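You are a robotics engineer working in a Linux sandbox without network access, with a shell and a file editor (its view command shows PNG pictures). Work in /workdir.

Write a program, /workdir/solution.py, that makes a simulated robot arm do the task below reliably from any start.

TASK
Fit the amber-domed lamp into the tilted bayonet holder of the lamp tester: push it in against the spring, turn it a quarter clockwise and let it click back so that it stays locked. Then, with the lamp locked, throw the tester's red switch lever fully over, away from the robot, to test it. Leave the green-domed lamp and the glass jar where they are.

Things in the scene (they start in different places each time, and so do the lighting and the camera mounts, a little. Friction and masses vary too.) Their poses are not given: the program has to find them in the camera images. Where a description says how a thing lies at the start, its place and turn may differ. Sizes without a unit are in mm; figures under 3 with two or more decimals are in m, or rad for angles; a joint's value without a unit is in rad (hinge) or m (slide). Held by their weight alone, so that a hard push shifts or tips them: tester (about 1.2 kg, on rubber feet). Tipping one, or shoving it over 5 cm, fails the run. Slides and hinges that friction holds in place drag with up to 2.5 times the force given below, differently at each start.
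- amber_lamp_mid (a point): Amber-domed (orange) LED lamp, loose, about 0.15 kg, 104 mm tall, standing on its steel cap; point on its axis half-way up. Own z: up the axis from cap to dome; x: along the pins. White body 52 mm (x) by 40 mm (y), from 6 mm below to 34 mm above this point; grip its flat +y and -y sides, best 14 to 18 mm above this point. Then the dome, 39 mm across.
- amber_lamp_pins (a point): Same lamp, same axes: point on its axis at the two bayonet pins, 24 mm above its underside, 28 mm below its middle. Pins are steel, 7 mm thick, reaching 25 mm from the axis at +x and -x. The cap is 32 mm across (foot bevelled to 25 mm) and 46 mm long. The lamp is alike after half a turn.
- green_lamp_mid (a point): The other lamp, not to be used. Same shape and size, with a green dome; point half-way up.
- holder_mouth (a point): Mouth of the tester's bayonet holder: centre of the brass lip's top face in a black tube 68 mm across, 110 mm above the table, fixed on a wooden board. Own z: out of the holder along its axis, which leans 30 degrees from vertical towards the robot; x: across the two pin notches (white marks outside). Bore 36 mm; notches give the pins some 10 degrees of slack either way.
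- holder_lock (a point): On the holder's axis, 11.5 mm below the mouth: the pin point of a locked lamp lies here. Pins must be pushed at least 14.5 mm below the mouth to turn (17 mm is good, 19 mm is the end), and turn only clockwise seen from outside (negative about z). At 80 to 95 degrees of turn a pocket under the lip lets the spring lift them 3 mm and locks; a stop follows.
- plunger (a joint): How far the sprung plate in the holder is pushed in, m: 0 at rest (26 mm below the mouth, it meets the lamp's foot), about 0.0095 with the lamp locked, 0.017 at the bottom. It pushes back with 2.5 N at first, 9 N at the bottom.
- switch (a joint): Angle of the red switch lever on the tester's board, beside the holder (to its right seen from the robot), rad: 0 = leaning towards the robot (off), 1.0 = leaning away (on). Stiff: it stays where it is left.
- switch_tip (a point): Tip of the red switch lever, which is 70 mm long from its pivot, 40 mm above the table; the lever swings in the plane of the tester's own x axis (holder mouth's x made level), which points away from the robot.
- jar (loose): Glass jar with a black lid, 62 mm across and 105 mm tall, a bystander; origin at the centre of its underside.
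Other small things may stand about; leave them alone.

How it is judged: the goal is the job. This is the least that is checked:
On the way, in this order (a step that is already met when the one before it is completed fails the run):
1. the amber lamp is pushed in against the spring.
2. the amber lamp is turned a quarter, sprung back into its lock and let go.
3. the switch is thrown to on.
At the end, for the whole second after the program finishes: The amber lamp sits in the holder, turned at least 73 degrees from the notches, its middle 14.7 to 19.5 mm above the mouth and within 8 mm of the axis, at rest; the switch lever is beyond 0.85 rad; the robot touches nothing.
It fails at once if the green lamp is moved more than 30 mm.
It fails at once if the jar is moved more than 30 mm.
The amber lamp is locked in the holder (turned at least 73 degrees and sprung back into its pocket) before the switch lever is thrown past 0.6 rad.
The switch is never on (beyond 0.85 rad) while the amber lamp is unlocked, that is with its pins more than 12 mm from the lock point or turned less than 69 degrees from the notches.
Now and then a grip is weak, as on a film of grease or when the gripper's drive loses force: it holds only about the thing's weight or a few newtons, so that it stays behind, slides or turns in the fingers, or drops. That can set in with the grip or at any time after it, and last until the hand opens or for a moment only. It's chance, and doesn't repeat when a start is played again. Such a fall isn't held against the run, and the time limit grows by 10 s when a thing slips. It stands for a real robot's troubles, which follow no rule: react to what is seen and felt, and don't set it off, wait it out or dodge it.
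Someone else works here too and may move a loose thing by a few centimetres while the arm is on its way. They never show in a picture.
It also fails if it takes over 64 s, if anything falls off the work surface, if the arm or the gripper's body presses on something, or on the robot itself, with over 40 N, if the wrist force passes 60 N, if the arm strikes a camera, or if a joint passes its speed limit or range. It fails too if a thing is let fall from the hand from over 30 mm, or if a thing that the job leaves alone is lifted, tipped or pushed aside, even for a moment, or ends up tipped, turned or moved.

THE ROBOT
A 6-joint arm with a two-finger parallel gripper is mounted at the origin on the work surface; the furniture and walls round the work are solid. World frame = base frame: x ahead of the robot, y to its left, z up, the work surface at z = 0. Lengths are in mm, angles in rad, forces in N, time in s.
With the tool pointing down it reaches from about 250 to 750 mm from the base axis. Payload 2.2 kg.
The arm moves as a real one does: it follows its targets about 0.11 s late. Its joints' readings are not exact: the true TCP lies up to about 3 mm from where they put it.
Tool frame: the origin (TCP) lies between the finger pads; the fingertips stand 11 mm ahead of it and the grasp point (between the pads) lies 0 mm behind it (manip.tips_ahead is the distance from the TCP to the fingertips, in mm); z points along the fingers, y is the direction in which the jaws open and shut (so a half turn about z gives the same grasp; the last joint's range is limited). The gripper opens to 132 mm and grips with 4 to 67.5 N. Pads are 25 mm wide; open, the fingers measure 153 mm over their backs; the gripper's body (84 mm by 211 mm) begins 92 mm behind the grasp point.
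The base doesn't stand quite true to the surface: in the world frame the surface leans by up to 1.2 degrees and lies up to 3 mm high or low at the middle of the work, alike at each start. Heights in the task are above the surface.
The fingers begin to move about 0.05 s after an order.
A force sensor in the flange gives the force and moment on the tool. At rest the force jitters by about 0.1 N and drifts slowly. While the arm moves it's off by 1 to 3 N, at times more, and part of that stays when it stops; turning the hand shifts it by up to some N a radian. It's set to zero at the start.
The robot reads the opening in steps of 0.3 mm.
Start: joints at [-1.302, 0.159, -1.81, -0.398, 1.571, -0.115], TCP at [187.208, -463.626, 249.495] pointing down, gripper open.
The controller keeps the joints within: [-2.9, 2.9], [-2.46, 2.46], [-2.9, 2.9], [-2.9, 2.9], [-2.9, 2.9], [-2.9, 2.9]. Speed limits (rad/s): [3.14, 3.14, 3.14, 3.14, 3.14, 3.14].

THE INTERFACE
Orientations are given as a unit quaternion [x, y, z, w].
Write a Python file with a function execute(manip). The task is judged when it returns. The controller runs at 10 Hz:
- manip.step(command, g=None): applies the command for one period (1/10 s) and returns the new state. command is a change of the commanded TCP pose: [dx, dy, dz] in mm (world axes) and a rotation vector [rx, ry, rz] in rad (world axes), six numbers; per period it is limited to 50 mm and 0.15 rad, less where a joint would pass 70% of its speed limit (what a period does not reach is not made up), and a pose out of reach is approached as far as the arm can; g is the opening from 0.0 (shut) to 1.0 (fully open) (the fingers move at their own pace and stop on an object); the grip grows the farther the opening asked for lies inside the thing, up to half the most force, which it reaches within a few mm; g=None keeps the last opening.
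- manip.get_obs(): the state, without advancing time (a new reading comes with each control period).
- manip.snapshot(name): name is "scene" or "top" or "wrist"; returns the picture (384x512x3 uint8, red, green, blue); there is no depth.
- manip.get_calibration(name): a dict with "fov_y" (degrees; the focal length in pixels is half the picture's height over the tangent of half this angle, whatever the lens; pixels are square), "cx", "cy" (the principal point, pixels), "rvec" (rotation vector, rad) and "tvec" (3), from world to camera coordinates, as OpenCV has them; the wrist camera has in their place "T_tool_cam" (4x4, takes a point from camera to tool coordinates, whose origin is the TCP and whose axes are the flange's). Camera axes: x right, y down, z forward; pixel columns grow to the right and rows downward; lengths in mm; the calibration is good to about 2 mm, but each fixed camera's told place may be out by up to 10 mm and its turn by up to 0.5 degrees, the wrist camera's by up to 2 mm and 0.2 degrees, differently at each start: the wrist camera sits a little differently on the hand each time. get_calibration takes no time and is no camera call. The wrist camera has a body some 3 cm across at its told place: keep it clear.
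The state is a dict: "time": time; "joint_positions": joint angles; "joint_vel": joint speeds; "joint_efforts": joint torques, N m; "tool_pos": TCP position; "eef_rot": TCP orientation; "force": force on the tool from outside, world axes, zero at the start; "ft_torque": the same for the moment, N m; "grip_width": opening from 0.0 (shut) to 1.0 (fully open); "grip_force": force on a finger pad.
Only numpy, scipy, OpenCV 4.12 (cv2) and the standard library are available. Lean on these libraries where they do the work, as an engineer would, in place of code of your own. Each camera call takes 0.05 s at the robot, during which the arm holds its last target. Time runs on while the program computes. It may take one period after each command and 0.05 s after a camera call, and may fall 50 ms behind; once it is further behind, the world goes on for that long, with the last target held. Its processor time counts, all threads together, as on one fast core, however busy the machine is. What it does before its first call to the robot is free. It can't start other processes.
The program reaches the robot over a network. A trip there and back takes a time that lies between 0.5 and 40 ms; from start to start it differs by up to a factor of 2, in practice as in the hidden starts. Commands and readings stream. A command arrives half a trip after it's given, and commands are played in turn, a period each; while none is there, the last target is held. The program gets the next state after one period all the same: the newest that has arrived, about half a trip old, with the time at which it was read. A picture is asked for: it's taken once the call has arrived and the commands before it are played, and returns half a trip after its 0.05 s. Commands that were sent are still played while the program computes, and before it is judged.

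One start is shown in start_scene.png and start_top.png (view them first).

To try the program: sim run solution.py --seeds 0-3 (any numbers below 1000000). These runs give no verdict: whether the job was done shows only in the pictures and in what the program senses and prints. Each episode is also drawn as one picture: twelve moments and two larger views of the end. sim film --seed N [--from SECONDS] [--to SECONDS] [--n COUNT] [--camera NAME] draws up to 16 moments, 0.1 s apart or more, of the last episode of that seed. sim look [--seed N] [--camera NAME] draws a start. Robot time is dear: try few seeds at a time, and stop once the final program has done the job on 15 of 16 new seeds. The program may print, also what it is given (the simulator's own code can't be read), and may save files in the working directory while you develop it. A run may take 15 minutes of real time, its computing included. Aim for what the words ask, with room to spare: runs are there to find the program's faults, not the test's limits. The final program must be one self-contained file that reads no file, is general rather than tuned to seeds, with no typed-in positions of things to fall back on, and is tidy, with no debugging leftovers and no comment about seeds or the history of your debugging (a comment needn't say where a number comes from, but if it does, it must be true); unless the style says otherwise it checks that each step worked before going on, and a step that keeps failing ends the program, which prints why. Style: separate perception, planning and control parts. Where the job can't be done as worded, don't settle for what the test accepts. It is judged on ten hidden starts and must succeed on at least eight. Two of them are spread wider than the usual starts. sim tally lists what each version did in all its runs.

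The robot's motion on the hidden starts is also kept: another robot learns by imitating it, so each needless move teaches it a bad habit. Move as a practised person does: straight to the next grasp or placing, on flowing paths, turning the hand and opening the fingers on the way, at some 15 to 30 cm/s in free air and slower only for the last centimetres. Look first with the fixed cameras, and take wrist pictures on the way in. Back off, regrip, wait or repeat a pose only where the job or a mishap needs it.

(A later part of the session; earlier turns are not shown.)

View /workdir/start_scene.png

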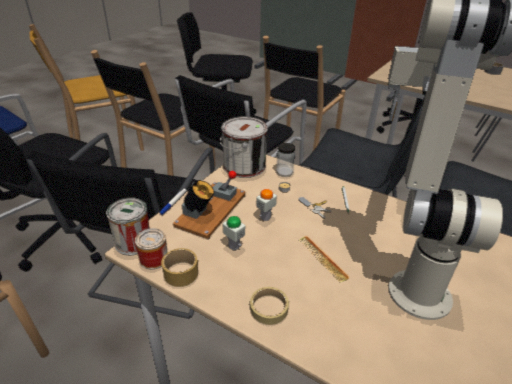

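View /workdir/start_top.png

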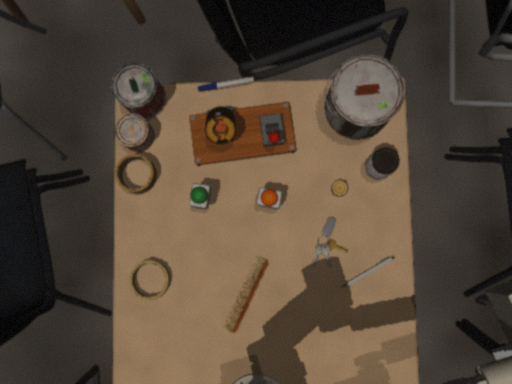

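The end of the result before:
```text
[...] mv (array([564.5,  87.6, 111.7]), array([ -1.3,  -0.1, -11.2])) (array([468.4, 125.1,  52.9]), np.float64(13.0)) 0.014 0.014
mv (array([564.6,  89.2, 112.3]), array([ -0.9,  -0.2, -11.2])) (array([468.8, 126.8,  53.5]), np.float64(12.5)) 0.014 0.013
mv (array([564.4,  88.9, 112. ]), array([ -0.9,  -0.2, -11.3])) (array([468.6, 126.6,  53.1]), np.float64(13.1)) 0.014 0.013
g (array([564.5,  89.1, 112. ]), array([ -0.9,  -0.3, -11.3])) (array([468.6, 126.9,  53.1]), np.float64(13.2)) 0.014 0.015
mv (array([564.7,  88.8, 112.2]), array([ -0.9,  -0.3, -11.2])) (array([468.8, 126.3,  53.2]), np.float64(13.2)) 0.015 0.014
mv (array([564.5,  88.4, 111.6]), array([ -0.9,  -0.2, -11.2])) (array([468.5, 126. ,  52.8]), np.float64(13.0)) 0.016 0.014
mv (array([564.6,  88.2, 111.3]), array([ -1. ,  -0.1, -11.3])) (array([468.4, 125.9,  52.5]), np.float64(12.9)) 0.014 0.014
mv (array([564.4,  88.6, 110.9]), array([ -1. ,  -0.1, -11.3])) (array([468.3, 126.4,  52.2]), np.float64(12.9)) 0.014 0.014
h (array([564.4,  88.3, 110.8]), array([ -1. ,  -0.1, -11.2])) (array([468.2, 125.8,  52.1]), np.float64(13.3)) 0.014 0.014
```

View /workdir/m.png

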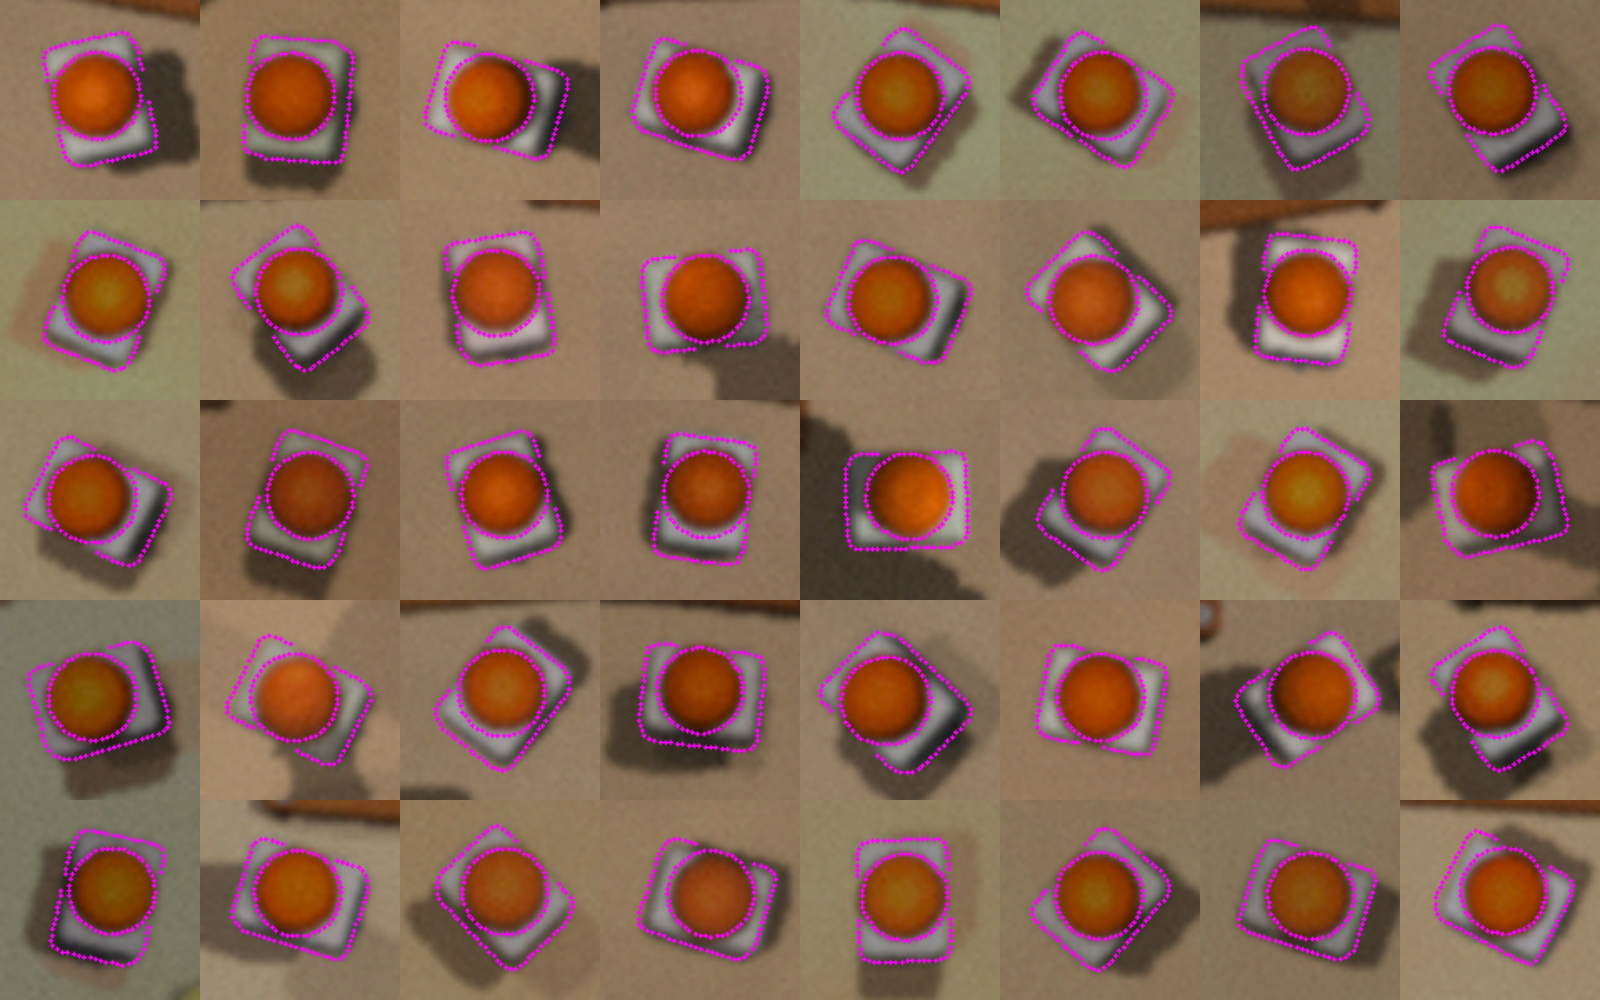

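```bash
cd /workdir; cat > part2.py <<'E'


def find_held_lamp(view, expected):
    """Pose of the lamp between the pads, where it can slide and swing about its y axis, or None."""
    centre = apply(expected, DOME_CENTRE)
    score, pixel = find_spots(view, view.amber, centre, 0, DOME_RADIUS, reach=45)[0]
    if score < 0.3:
        return None
    lamp = shift(*(view.on_plane(pixel, expected @ shift(*DOME_CENTRE)) - centre)) @ expected
    lamp, _ = fit(view, lamp, dome_outline, (10, 5, 20, 0, 0, 0), (7, 5, 3, 2))
    swung = [lamp @ shift(*DOME_CENTRE) @ turn(y=swing) @ shift(*-DOME_CENTRE)
             for swing in np.arange(-48, 49, 4) * DEG]
    lamp = max(swung, key=lambda pose: contrast(view, pose, lamp_outline(view, pose)[1:2]))
    lamp, shares = fit(view, lamp, lamp_outline, (4, 3, 4, 0.002, 0.06, 0.01), (4, 3, 2, 2))
    return lamp if lamp_fits(shares) else None


def find_seated_lamp(view, holder):
    """Pose of the lamp in the holder's bore, or None."""
    expected = holder @ shift(z=20.0)
    centre = apply(expected, DOME_CENTRE)
    score, pixel = find_spots(view, view.amber, centre, 0, DOME_RADIUS, reach=25)[0]
    if score < 0.3:
        return None
    lamp = shift(*(view.on_plane(pixel, expected @ shift(*DOME_CENTRE)) - centre)) @ expected
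    lamp, _ = fit(view, lamp, dome_outline, (8, 8, 15, 0, 0, 0), (6, 4, 3, 2))
    lamp = max((lamp @ turn(z=-angle) for angle in np.arange(-40, 140, 10) * DEG),
               key=lambda pose: contrast(view, pose, lamp_outline(view, pose)[1:2]))
    lamp, shares = fit(view, lamp, lamp_outline, (4, 4, 4, 0.05, 0.05, 0.1), (4, 3, 2, 2))
    x, y, z = apply(inv(holder), lamp[:3, 3])
    return lamp if lamp_fits(shares) and np.hypot(x, y) < 12 and 0 < z < 45 else None


def find_switch_angle(view, tester):
    """Angle of the switch lever, or None if its ball does not show."""
    angles = np.arange(-0.1, 1.11, 0.02)
    scores = [contrast(view, tester, ball_outline(view, tester, angle)) for angle in angles]
    return angles[np.argmax(scores)] if max(scores) > 0.1 else None


# ------------------------------------------------------------------ planning

GRIP = turn(x=np.pi) @ shift(z=-16.0)      # the lamp's pose in the tool frame when well held
HOVER = 115.0                              # height above the grasp from which the hand comes down
STANDOFF = 42.0                            # gap between the lamp's foot and the mouth at the last look
FOOT_AT_MOUTH = PINS_BELOW_MID - LAMP_HALF   # this and the next: depth of the pins below the mouth
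LOCK_DEPTH, TURN_DEPTH, END_DEPTH = 11.5, 17.0, 19.0
LOCK_TURN = 88 * DEG
FINGER_BACK = 6.0                          # from the TCP to the back of a shut fingertip


def grasp_pose(lamp, yaw):
    """Tool pose for gripping the lamp: of the two alike, the one heading nearer to `yaw`."""
    poses = [lamp @ turn(z=half) @ inv(GRIP) for half in (0.0, np.pi)]
    return min(poses, key=lambda pose: abs(wrap(heading(pose) - yaw)))


def lamp_in_holder(holder, depth, angle=0.0, aside=(0.0, 0.0)):
    """Pose of the lamp with its pins `depth` below the mouth, turned clockwise by `angle`."""
    return holder @ shift(*aside, PINS_BELOW_MID - depth) @ turn(z=-angle)


def depth_and_turn(holder, lamp):
    local = inv(holder) @ lamp
    return PINS_BELOW_MID - local[2, 3], wrap(-heading(local) - 45 * DEG, np.pi) + 45 * DEG


def switch_pose(tester, angle, gap=0.0):
    """Tool pose with the back of a shut finger `gap` short of the ball at that switch angle."""
    at = ball_centre(angle) + (-BALL_RADIUS - FINGER_BACK - gap, 0.0, 4.0)
    return tester @ shift(*at) @ turn(z=-np.pi / 2) @ turn(x=np.pi)


def raised(pose, height):
    return shift(z=height) @ pose


# ------------------------------------------------------------------- control

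PERIOD = 0.1
STROKE = 132.0           # the gripper's full opening
PICTURE_AGE = 0.048      # a wrist picture is this much older than the state read after it


class Stroke:
    """A straight move with a trapezoid speed profile. Strokes that overlap in time add up."""

    def __init__(self, move, delay, speed, duration=None):
        self.move, self.clock = move, -delay
        least = max(np.linalg.norm(move[:3]) / speed, np.linalg.norm(move[3:]) / 1.3, 0.02)
        self.ramp = min(0.4, np.sqrt(0.4 * least))
        self.duration = least + self.ramp
        if duration is not None:
            self.duration, self.ramp = duration, min(0.4, duration / 2)

    def left(self):
        return max(self.duration - self.clock, 0.0)

    def share(self):
        t = np.clip(self.clock, 0, self.duration)
        lost = (max(self.ramp - t, 0) ** 2 - max(t - self.duration + self.ramp, 0) ** 2) / (2 * self.ramp)
        return (t - self.ramp / 2 + lost) / (self.duration - self.ramp)


class ForceSensor:
    """Takes out the sensor's offset, one part of which turns with the tool and one does not."""

    def __init__(self):
        self.normal, self.moment = np.eye(6) * 0.02, np.zeros(6)
        self.samples = []
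        self.turning, self.fixed = np.zeros(3), np.zeros(3)

    def record(self, axes, force):
        """Note a reading taken while nothing touches the tool."""
        row = np.c_[axes, np.eye(3)]
        self.normal += row.T @ row
        self.moment += row.T @ force
        self.samples = self.samples[-3:] + [(axes, force)]

    def zero(self):
        self.turning = np.linalg.solve(self.normal, self.moment)[:3]
        self.fixed = np.mean([force - axes @ self.turning for axes, force in self.samples], axis=0)

    def contact(self, axes, force):
        return force - axes @ self.turning - self.fixed


class Robot:
    """The arm, the gripper and the cameras."""

    def __init__(self, manip):
        self.manip = manip
        self.state = manip.get_obs()
        self.base = self.sent = self.tool
        self.strokes = []
        self.opening = None
        self.in_free_air = True
        self.sensor = ForceSensor()

    @property
    def tool(self):
        pose = shift(*self.state["tool_pos"])
        pose[:3, :3] = Rotation.from_quat(self.state["eef_rot"]).as_matrix()
        return pose

    @property
    def goal(self):
        """Where the tool will be when all strokes have been played."""
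        pose = self.base
        for stroke in self.strokes:
            pose = displaced(pose, stroke.move)
        return pose

    @property
    def width(self):
        return self.state["grip_width"] * STROKE

    @property
    def force(self):
        return self.sensor.contact(self.tool[:3, :3], self.state["force"])

    def open_to(self, width):
        self.opening = width / STROKE

    def go(self, pose, delay=0.0, speed=290.0, duration=None):
        """Add a stroke from the present goal to `pose`."""
        self.strokes.append(Stroke(difference(self.goal, pose), delay, speed, duration))
        return self.strokes[-1]

    def halt(self, pose=None):
        """Drop all strokes and hold `pose`, by default the last one sent."""
        self.base, self.strokes = self.sent if pose is None else pose, []

    def left(self):
        return max((stroke.left() for stroke in self.strokes), default=0.0)

    def tick(self):
        """Play one control period."""
        pose = self.base
        for stroke in self.strokes:
            stroke.clock += PERIOD
            pose = displaced(pose, stroke.move * stroke.share())
        while self.strokes and self.strokes[0].left() < 1e-6:
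            self.base = displaced(self.base, self.strokes.pop(0).move)
        move = difference(self.sent, pose)
        move /= max(1.0, np.linalg.norm(move[:3]) / 38.0, np.linalg.norm(move[3:]) / 0.145)
        self.sent = displaced(self.sent, move)
        self.state = self.manip.step(move, self.opening)
        if self.in_free_air:
            self.sensor.record(self.tool[:3, :3], self.state["force"])

    def play(self, stroke=None, left=0.0, watch=None):
        """Play until a stroke, or all of them, has at most `left` seconds to go."""
        while (stroke or self).left() > left + 1e-6:
            self.tick()
            if watch:
                watch()

    def servo(self, pose):
        self.go(pose, duration=PERIOD)
        self.tick()

    def fixed_view(self, name):
        calibration = self.manip.get_calibration(name)
        pose = inv(shift(*calibration["tvec"]) @ turn(*calibration["rvec"]))
        return View(self.manip.snapshot(name), calibration, pose)

    def wrist_view(self):
        """A wrist picture and the tool's pose at the instant it was taken."""
        calibration = self.manip.get_calibration("wrist")
        before, started = self.tool, self.state["time"]
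        image = self.manip.snapshot("wrist")
        self.state = self.manip.get_obs()
        back = PICTURE_AGE / max(self.state["time"] - started, PICTURE_AGE)
        tool = displaced(self.tool, difference(self.tool, before) * back)
        return View(image, calibration, tool @ calibration["T_tool_cam"]), tool
E
cat > part3.py <<'E'


# ----------------------------------------------------------------------- job

class Job:
    def __init__(self, manip):
        self.robot = Robot(manip)

    @property
    def holder(self):
        return self.tester @ HOLDER

    def run(self):
        r = self.robot
        view = r.fixed_view("top")
        self.tester = find_tester(view)
        self.lamp = find_standing_lamp(view, np.eye(4))
        self.rough = True
        grasp = grasp_pose(self.lamp, heading(self.tester) - 5 * DEG)
        travel = r.go(raised(grasp, HOVER))
        r.open_to(90)
        def look():
            nonlocal grasp
            view, _ = r.wrist_view()
            t = refine_tester(view, self.tester, self.rough)
            if t is not None:
                self.tester, self.rough = t, False
            l = find_standing_lamp(view, np.eye(4) if self.rough else table_under(self.tester), self.lamp)
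            if l is not None:
                self.lamp = l
                new = grasp_pose(l, heading(grasp))
                r.go(new @ inv(grasp) @ r.goal)
                grasp = new
        r.play(travel, 0.6); look()
        r.play(travel, 0.3)
        down = r.go(grasp, speed=220)
        r.open_to(66)
        r.play(down, down.duration - 0.45); look()
        r.play(); r.tick()
        r.open_to(32)
        for _ in range(3): r.tick()
        view, tool = r.wrist_view()
        self.held = inv(tool) @ find_held_lamp(view, tool @ GRIP)
        entry = lambda: lamp_in_holder(self.holder, FOOT_AT_MOUTH - STANDOFF) @ inv(self.held)
        lift = r.go(raised(grasp, entry()[2, 3] - grasp[2, 3]), speed=250)
        carry = r.go(entry(), delay=lift.duration - 0.35)
        r.play(lift, 0.5)
        view, tool = r.wrist_view(); find_held_lamp(view, tool @ GRIP)
        r.play(carry, 0.1)
        view, tool = r.wrist_view()
        self.held = inv(tool) @ find_held_lamp(view, tool @ GRIP)
        self.tester = refine_tester(view, self.tester, False)
        depth = FOOT_AT_MOUTH - 4
        near = r.go(lamp_in_holder(self.holder, depth) @ inv(self.held), speed=100)
        r.play(near, 0.1)
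        r.sensor.zero(); r.in_free_air = False
        H = self.holder
        aside = np.zeros(2)
        def st(depth, angle):
            r.servo(lamp_in_holder(H, depth, angle, aside) @ inv(self.held))
            f = H[:3, :3].T @ r.force
            d = inv(H) @ r.tool @ self.held
            print('t %.1f cmd %.1f %.0f is %.1f %.0f xy %s F %s tz %.2f w %.1f gf %.1f' % (r.state['time'], depth, angle / DEG, *np.array(depth_and_turn(H, r.tool @ self.held)) / (1, DEG), d[:2, 3].round(1), f.round(1), H[:3, 2] @ r.state['ft_torque'], r.width, r.state['grip_force']))
            return f
        while depth < 23:
            depth += 3.5 if depth < 11 else 1.0
            f = st(depth, 0)
            if f[2] > 14: break
        depth = depth_and_turn(H, r.tool @ self.held)[0] - 1.8
        for a in np.linspace(0, 1, 18)[1:]:
            st(depth, LOCK_TURN * (1 - np.cos(np.pi * a)) / 2)
        for i in range(8):
            depth -= 0.9
            st(depth, LOCK_TURN)
        view, tool = r.wrist_view(); find_seated_lamp(view, H)
        r.open_to(60); r.tick(); r.tick()
        r.in_free_air = True
        back = r.go(r.goal @ shift(z=-60), speed=200)
        r.play(back, 0.3)
        view, tool = r.wrist_view()
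        print(np.array(depth_and_turn(H, find_seated_lamp(view, H))) / (1, DEG), find_switch_angle(view, self.tester))
        start = switch_pose(self.tester, 0, 10)
        over = r.go(raised(start, r.goal[2, 3] - start[2, 3]), delay=0.1)
        r.go(start, delay=over.duration - 0.3, speed=200)
        r.play(over, 0.4); r.open_to(0)
        r.play(left=0.1)
        r.sensor.zero(); r.in_free_air = False
        a = -0.1
        while a < 1.1:
            a += 0.05 if a < .85 else .02
            r.servo(switch_pose(self.tester, a))
            f = self.tester[:3, :3].T @ r.force
            print('sw %.2f' % a, apply(inv(self.tester), r.tool[:3, 3]).round(1), f.round(1))
            if a > .8 and f[0] < -12: break
        r.go(raised(switch_pose(self.tester, 1, 12), 40)); r.play(); r.tick()
        view, tool = r.wrist_view(); print(find_switch_angle(view, self.tester))


def execute(manip):
    Job(manip).run()
E
cat > hook.py <<'E'

# ---- development harness
import pickle as _pk, os as _os, traceback as _tb, time as _tm
_LOG={'steps':[],'calls':[]}
class _M:
    def __init__(s,m): s.m=m; s.tips_ahead=m.tips_ahead
    def __getattr__(s,k): return getattr(s.m,k)
    def step(s,c,g=None):
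        if '_tamper' in globals(): g=_tamper(s.m.get_obs(),g)
        o=s.m.step(c,g);_LOG['steps'].append((np.array(c),g,o));return o
    def snapshot(s,n):
        im=s.m.snapshot(n);_LOG['last']=(n,im,s.m.get_calibration(n),s.m.get_obs());return im
def _fmt(p):
    if p is None or np.ndim(p)!=2: return str(p)
    return '%s %s'%(p[:3,3].round(1),(Rotation.from_matrix(p[:3,:3]).as_euler('ZYX',degrees=True)).round(1))
def _wrap(name):
    f=globals()[name]
    def g(view,*a,**k):
        t0=_tm.process_time();out=f(view,*a,**k);dt=_tm.process_time()-t0;n,im,c,o=_LOG['last']
        _LOG['calls'].append((name,n,im,c,view.pose,a,k,out,o['time']))
        p=out
        if name=='find_held_lamp' and out is not None: p=inv(view.pose@inv(c['T_tool_cam'])@GRIP)@out
        if name=='find_seated_lamp' and out is not None: p=inv(a[0])@out
        print('%.1f %s %s (%d ms)'%(o['time'],name,_fmt(p),dt*1000));return out
    globals()[name]=g
for _n in ('find_tester','refine_tester','find_standing_lamp','find_held_lamp','find_seated_lamp','find_switch_angle','find_lying_lamp'):
    if _n in globals(): _wrap(_n)
_ex=execute
def execute(manip):
    try: _ex(_M(manip))
    except Exception: print(_tb.format_exc())
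    k=len([f for f in _os.listdir('/workdir/d') if f.startswith('r')]);print('log r%d'%k)
    _pk.dump(_LOG,open('/workdir/d/r%d.pkl'%k,'wb'))
E
cat part1.py part2.py part3.py hook.py > dev.py; sim run dev.py --seeds 0-0
```

```text
seed 0: ran (18.44 s, 0.11 s of it while the program computed)
  peaks (forces smoothed over 0.04 s; joint_speed as a share of its limit): {'wrist_N': 15.59, 'joint_speed': 0.65}
  printed:
    0.1 find_tester [572.6  89.9 110. ] [-11.5   0.    0. ] (21 ms)
    0.1 find_standing_lamp [475.6 129.8  52. ] [12.4  0.   0. ] (23 ms)
    2.3 refine_tester [563.8  89.1 111.2] [-11.3  -0.5  -0.9] (27 ms)
    2.3 find_standing_lamp [467.5 126.7  52.1] [13.1 -0.1 -1. ] (15 ms)
    3.2 refine_tester [564.2  88.8 111.1] [-11.3  -0.5  -0.9] (7 ms)
    3.2 find_standing_lamp [468.2 126.6  51.9] [13.1 -0.  -1. ] (15 ms)
    4.2 find_held_lamp [-0.7 -0.4 -2.1] [ 0.   0.2 -0. ] (23 ms)
    4.8 find_held_lamp [-0.8 -0.4 -2.3] [-0.   0.2 -0. ] (22 ms)
    5.9 find_held_lamp [-1.  -0.4 -2.1] [-0.   0.5 -0. ] (21 ms)
    5.9 refine_tester [563.6  89.2 111.7] [-11.1  -0.4  -1. ] (7 ms)
    t 6.7 cmd -24.5 0 is -29.8 -0 xy [-1.   0.7] F [ 1.3  0.8 -0.5] tz 0.06 w 39.8 gf 33.7
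    t 6.8 cmd -21.0 0 is -26.6 -0 xy [0.  0.2] F [-0.1  0.1  0.1] tz 0.07 w 39.8 gf 33.7
    t 6.9 cmd -17.5 0 is -23.1 -0 xy [ 0.4 -0.1] F [1.1 0.9 0.2] tz 0.04 w 39.8 gf 33.7
    t 7.0 cmd -14.0 0 is -19.5 -0 xy [ 0.5 -0.4] F [0.4 0.5 0.2] tz 0.07 w 39.8 gf 33.7
    t 7.1 cmd -10.5 0 is -16.0 0 xy [ 0.7 -0.5] F [ 0.7  0.6 -0.3] tz 0.07 w 39.8 gf 33.7
    t 7.2 cmd -7.0 0 is -12.4 0 xy [ 0.7 -0.5] F [0.5 1.  0.4] tz 0.06 w 39.8 gf 33.7
    t 7.3 cmd -3.5 0 is -8.9 0 xy [ 0.7 -0.5] F [ 0.9  0.5 -0.7] tz 0.05 w 39.8 gf 33.7
    t 7.4 cmd 0.0 0 is -5.4 0 xy [ 0.7 -0.5] F [ 0.9  0.2 -0.2] tz 0.05 w 39.8 gf 33.7
    t 7.5 cmd 3.5 0 is -1.9 0 xy [ 0.7 -0.4] F [ 0.8  0.7 -0.7] tz 0.04 w 39.8 gf 33.7
    t 7.6 cmd 7.0 0 is 1.6 0 xy [ 0.7 -0.4] F [ 1.1  0.9 -1. ] tz 0.05 w 39.8 gf 33.7
    t 7.7 cmd 10.5 0 is 4.9 0 xy [ 0.9 -0.4] F [-0.3  0.3  3.3] tz 0.07 w 39.8 gf 33.7
    t 7.8 cmd 14.0 0 is 8.2 0 xy [ 1.1 -0.3] F [-0.1  1.1  3.4] tz 0.06 w 39.8 gf 33.7
    t 7.9 cmd 15.0 0 is 11.6 0 xy [ 1.1 -0.3] F [0.5 0.  5.8] tz 0.06 w 39.8 gf 33.7
    t 8.0 cmd 16.0 0 is 13.6 0 xy [ 1.1 -0.3] F [-0.2 -0.4  6.1] tz 0.05 w 39.8 gf 33.7
    t 8.1 cmd 17.0 0 is 14.7 0 xy [ 1.1 -0.3] F [0.4 0.4 6.6] tz 0.06 w 39.8 gf 33.7
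    t 8.2 cmd 18.0 0 is 15.6 0 xy [ 1.1 -0.3] F [0.3 0.  7.1] tz 0.06 w 39.8 gf 33.7
    t 8.3 cmd 19.0 0 is 16.6 0 xy [ 1.1 -0.3] F [ 0.1 -0.1  7.7] tz 0.05 w 39.8 gf 33.7
    t 8.4 cmd 20.0 0 is 17.6 0 xy [ 1.1 -0.3] F [-0.1 -0.3  8.6] tz 0.06 w 39.8 gf 33.7
    t 8.5 cmd 21.0 0 is 18.6 0 xy [ 1.1 -0.3] F [ 0.3 -0.5  8.7] tz 0.06 w 39.8 gf 33.7
    t 8.6 cmd 22.0 0 is 19.6 0 xy [ 1.1 -0.3] F [-0.3  0.1  8.5] tz 0.05 w 39.8 gf 33.7
    t 8.7 cmd 23.0 0 is 20.2 0 xy [ 1.5 -0.2] F [-2.7 -1.3 17. ] tz 0.07 w 39.8 gf 33.7
    t 8.8 cmd 18.4 1 is 20.5 0 xy [ 2. -0.] F [-0.5 -1.1 14.5] tz 0.04 w 39.8 gf 33.7
    t 8.9 cmd 18.4 3 is 20.3 1 xy [2.1 0. ] F [-1.  -0.   8.2] tz 0.07 w 39.8 gf 33.7
    t 9.0 cmd 18.4 7 is 19.8 2 xy [2.4 0. ] F [ 0.3 -0.7  9.4] tz 0.06 w 39.8 gf 33.7
    t 9.1 cmd 18.4 11 is 19.6 5 xy [2.5 0.1] F [-0.  -0.9  9.4] tz 0.07 w 39.8 gf 33.7
    t 9.2 cmd 18.4 17 is 19.6 10 xy [2.4 0.1] F [ 1.2 -0.3  8.8] tz 0.05 w 39.8 gf 33.7
    t 9.3 cmd 18.4 24 is 19.6 15 xy [2.2 0.1] F [1.4 0.2 8.4] tz 0.03 w 39.8 gf 33.7
    t 9.4 cmd 18.4 32 is 19.7 22 xy [ 2.1 -0.1] F [0.9 0.3 8.5] tz 0.05 w 39.8 gf 33.7
    t 9.5 cmd 18.4 40 is 19.8 29 xy [ 1.8 -0.3] F [1.3 0.4 8.8] tz 0.03 w 39.8 gf 33.7
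    t 9.6 cmd 18.4 48 is 19.9 37 xy [ 1.6 -0.5] F [1.4 0.7 8.6] tz 0.03 w 39.8 gf 33.7
    t 9.7 cmd 18.4 56 is 19.9 45 xy [ 1.4 -0.6] F [1.9 0.3 8.3] tz 0.01 w 39.8 gf 33.7
    t 9.8 cmd 18.4 64 is 20.0 53 xy [ 1.1 -0.7] F [0.9 0.6 8.5] tz 0.00 w 39.8 gf 33.7
    t 9.9 cmd 18.4 71 is 20.0 60 xy [ 1.  -0.8] F [ 0.5 -0.1  8.6] tz -0.01 w 39.8 gf 33.7
    t 10.0 cmd 18.4 77 is 20.0 68 xy [ 0.8 -0.8] F [-0.4  1.4  8.4] tz -0.01 w 39.8 gf 33.7
    t 10.1 cmd 18.4 81 is 20.0 74 xy [ 0.7 -0.8] F [1.9 2.8 8.4] tz 0.00 w 39.8 gf 33.7
    t 10.2 cmd 18.4 85 is 19.9 79 xy [ 0.7 -0.7] F [1.8 2.9 8.2] tz -0.01 w 39.8 gf 33.7
    t 10.3 cmd 18.4 87 is 19.9 83 xy [ 0.8 -0.7] F [1.6 1.3 8.2] tz 0.00 w 39.8 gf 33.7
    t 10.4 cmd 18.4 88 is 19.9 86 xy [ 0.8 -0.7] F [1.2 1.8 8.5] tz -0.02 w 39.8 gf 33.7
    t 10.5 cmd 17.5 88 is 19.8 87 xy [ 0.8 -0.7] F [2.  2.5 8. ] tz -0.01 w 39.8 gf 33.7
    t 10.6 cmd 16.6 88 is 19.5 88 xy [ 0.9 -0.7] F [0.5 2.1 8.1] tz 0.00 w 39.8 gf 33.7
    t 10.7 cmd 15.7 88 is 18.8 88 xy [ 1.2 -0.7] F [0.4 1.7 8. ] tz -0.02 w 39.8 gf 33.7
    t 10.8 cmd 14.8 88 is 18.0 88 xy [ 1.7 -0.8] F [-0.6  0.3  8.1] tz 0.00 w 39.8 gf 33.7
    t 10.9 cmd 13.9 88 is 17.1 88 xy [ 2.3 -0.8] F [-0.7  1.7  7.8] tz -0.01 w 39.8 gf 33.7
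    t 11.0 cmd 13.0 88 is 16.3 88 xy [ 2.6 -0.7] F [-1.6  3.1  5.9] tz -0.01 w 39.8 gf 33.7
    t 11.1 cmd 12.1 88 is 15.5 88 xy [ 3.  -0.7] F [-2.4  2.5  5. ] tz -0.03 w 39.8 gf 33.7
    t 11.2 cmd 11.2 88 is 14.6 88 xy [ 3.2 -0.8] F [-2.4  3.7  4.7] tz -0.03 w 39.8 gf 33.7
    11.3 find_seated_lamp [ 3.1 -0.8 13.6] [-88.1   0.3   0. ] (19 ms)
    11.9 find_seated_lamp [ 2.9 -0.9 14.2] [-87.7  -0.    0.1] (15 ms)
    11.9 find_switch_angle 0.020000000000000018 (15 ms)
    [13.7742169  87.73727977] 0.020000000000000018
    sw -0.05 [ -57.1 -112.5    2.8] [-1.4  1.   0.6]
    sw 0.00 [ -55.9 -113.5   -2.6] [-2.5  1.8 -0.6]
    sw 0.05 [ -49.5 -114.2   -2. ] [-0.7  2.  -0.2]
    sw 0.10 [ -44.7 -114.3    0.4] [-3.4  1.3  2.3]
    sw 0.15 [ -41.4 -114.6    1.9] [-2.8  1.7  2.9]
    sw 0.20 [ -38.1 -114.8    3.1] [-2.9  1.   2.4]
    sw 0.25 [ -34.7 -115.     4.1] [-3.8  1.1  2.1]
    sw 0.30 [ -31.4 -115.     5. ] [-2.5  1.7  2. ]
    sw 0.35 [ -28.  -115.1    5.8] [-2.2  1.5  1.4]
    sw 0.40 [ -24.5 -115.1    6.5] [-2.3  0.7  1.9]
    sw 0.45 [ -21.1 -115.     7. ] [-2.   0.5  1.6]
    sw 0.50 [ -17.6 -115.     7.3] [-1.5  0.8  0.7]
    sw 0.55 [ -14.1 -115.     7.4] [-1.9  0.4  1.3]
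    sw 0.60 [ -10.6 -115.     7.4] [-1.5  0.2  0.7]
    sw 0.65 [  -7.1 -115.     7.2] [-1.7  0.5  0.9]
    sw 0.70 [  -3.7 -114.9    6.8] [-1.9  0.8  0.9]
    sw 0.75 [  -0.2 -114.9    6.3] [-1.7  0.3  1. ]
    sw 0.80 [   3.2 -114.9    5.6] [-2.2  0.5  1.2]
    sw 0.85 [   6.6 -114.9    4.7] [-2.7  0.9  1.2]
    sw 0.87 [   9.9 -115.     3.7] [-0.6  1.4  1. ]
    sw 0.89 [  11.9 -115.     2.8] [-1.5  0.6  0.6]
    sw 0.91 [  13.1 -115.     2.3] [-3.9  0.4  3.5]
    sw 0.93 [  14.1 -114.9    2. ] [-9.2 -0.5  9.3]
    sw 0.95 [  15.7 -114.8    2. ] [-8.3  0.1 10.6]
    sw 0.97 [  17.2 -114.7    1.8] [-7.3  1.2  9.7]
    sw 0.99 [  18.3 -114.6    1. ] [-8.3  1.3  8.9]
    sw 1.01 [ 1.940e+01 -1.146e+02  1.000e-01] [-8.8  1.6  9.4]
    sw 1.03 [  20.6 -114.5   -0.6] [-8.2  0.4  9.6]
    sw 1.05 [  21.8 -114.4   -1.3] [-8.9  0.9  9.8]
    sw 1.07 [  22.9 -114.3   -2. ] [-9.3  0.4 10.2]
    sw 1.09 [  24.1 -114.3   -2.8] [-8.9  0.3  8.9]
    sw 1.11 [  25.2 -114.2   -3.6] [-8.5  0.3  7.5]
    17.1 find_switch_angle None (15 ms)
    None
    log r0
seed 0 drawn, picture: /workdir/pics/film_3_0.png
1 run
```

View /workdir/pics/film_3_0.png

```bash
cd /workdir; cat > show.py <<'E'
import sys,pickle
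src=open('solution.py').read() if len(sys.argv)>2 and sys.argv[2]=='s' else open('part1.py').read()+open('part2.py').read()
exec(src)
exec('def draw'+open('t1.py').read().split('def draw')[1].split('def fixed')[0])
G=pickle.load(open('d/r%s.pkl'%sys.argv[1],'rb'));pics={}
for name,n,im,c,pose,a,k,out,t in G['calls']:
    v,items=pics.setdefault((t,n),(View(im,c,pose),[]))
    if 'tester' in name: items.append((out,tester_outline))
    elif 'lamp' in name: items.append((out,lamp_outline))
    elif out is not None: items.append((a[0],lambda v,p,o=out:ball_outline(v,p,o)))
I=[]
for (t,n),(v,items) in pics.items():
    im=cv2.resize(draw(v,items)[:900,168:1368],(660,495),interpolation=cv2.INTER_AREA);cv2.putText(im,'%.1f'%t,(5,25),0,.8,(0,255,255),2);I.append(im)
if len(sys.argv)>3: I=I[int(sys.argv[3]):]
I=I[:12]
while len(I)%3:I.append(I[0]*0)
cv2.imwrite('m.png',np.vstack([np.hstack(I[i:i+3]) for i in range(0,len(I),3)]))
E
python3 show.py 0; sim film --seed 0 --from 12 --to 17 --camera wrist --n 12
```

View /workdir/m.png

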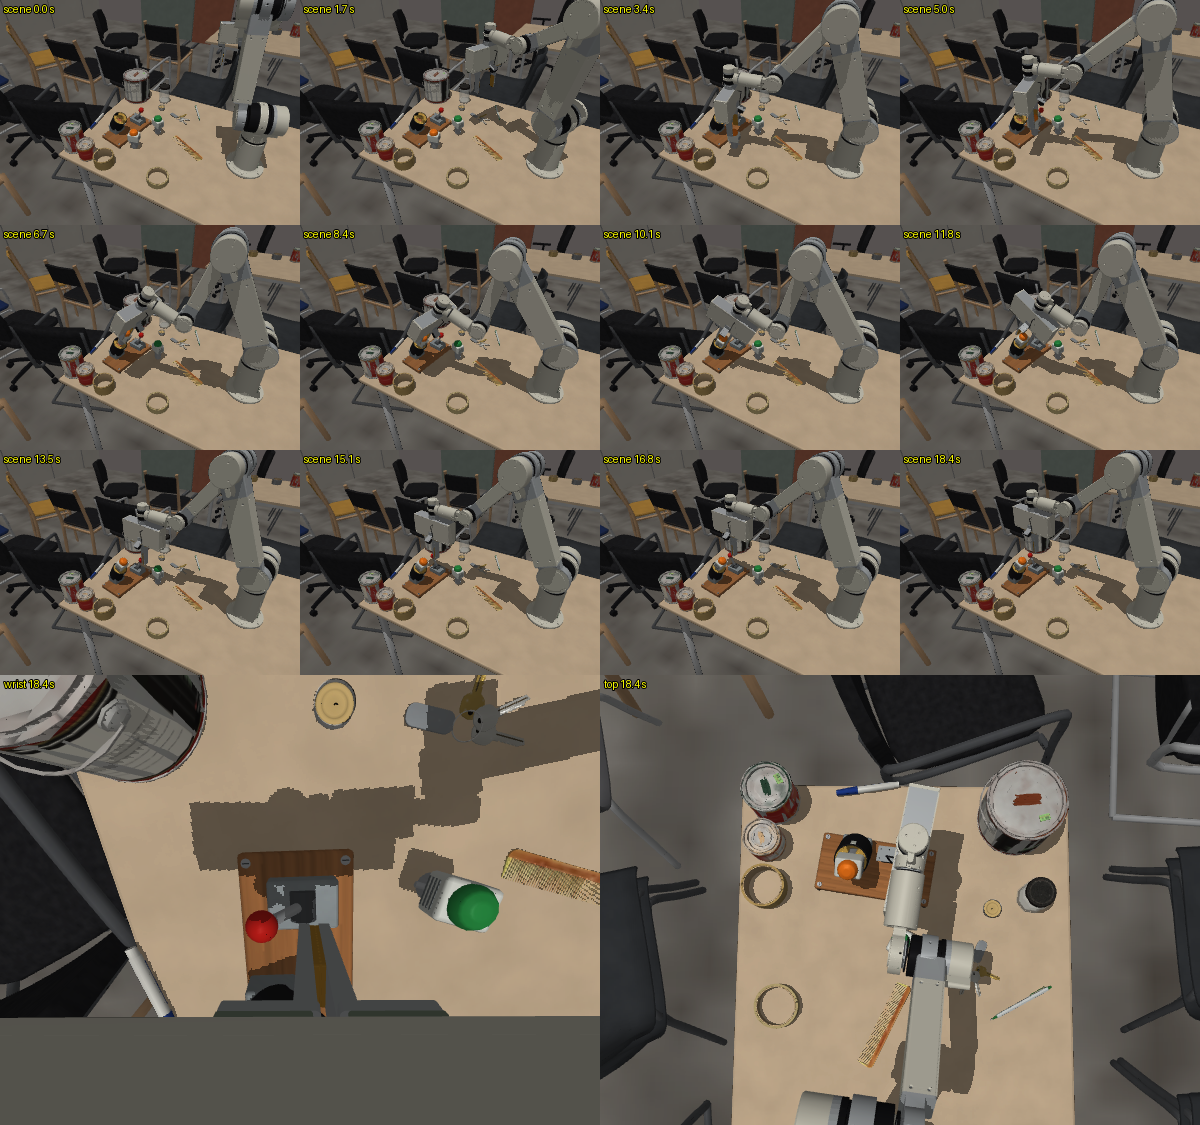

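```text
picture: /workdir/pics/part_0_0.png
```

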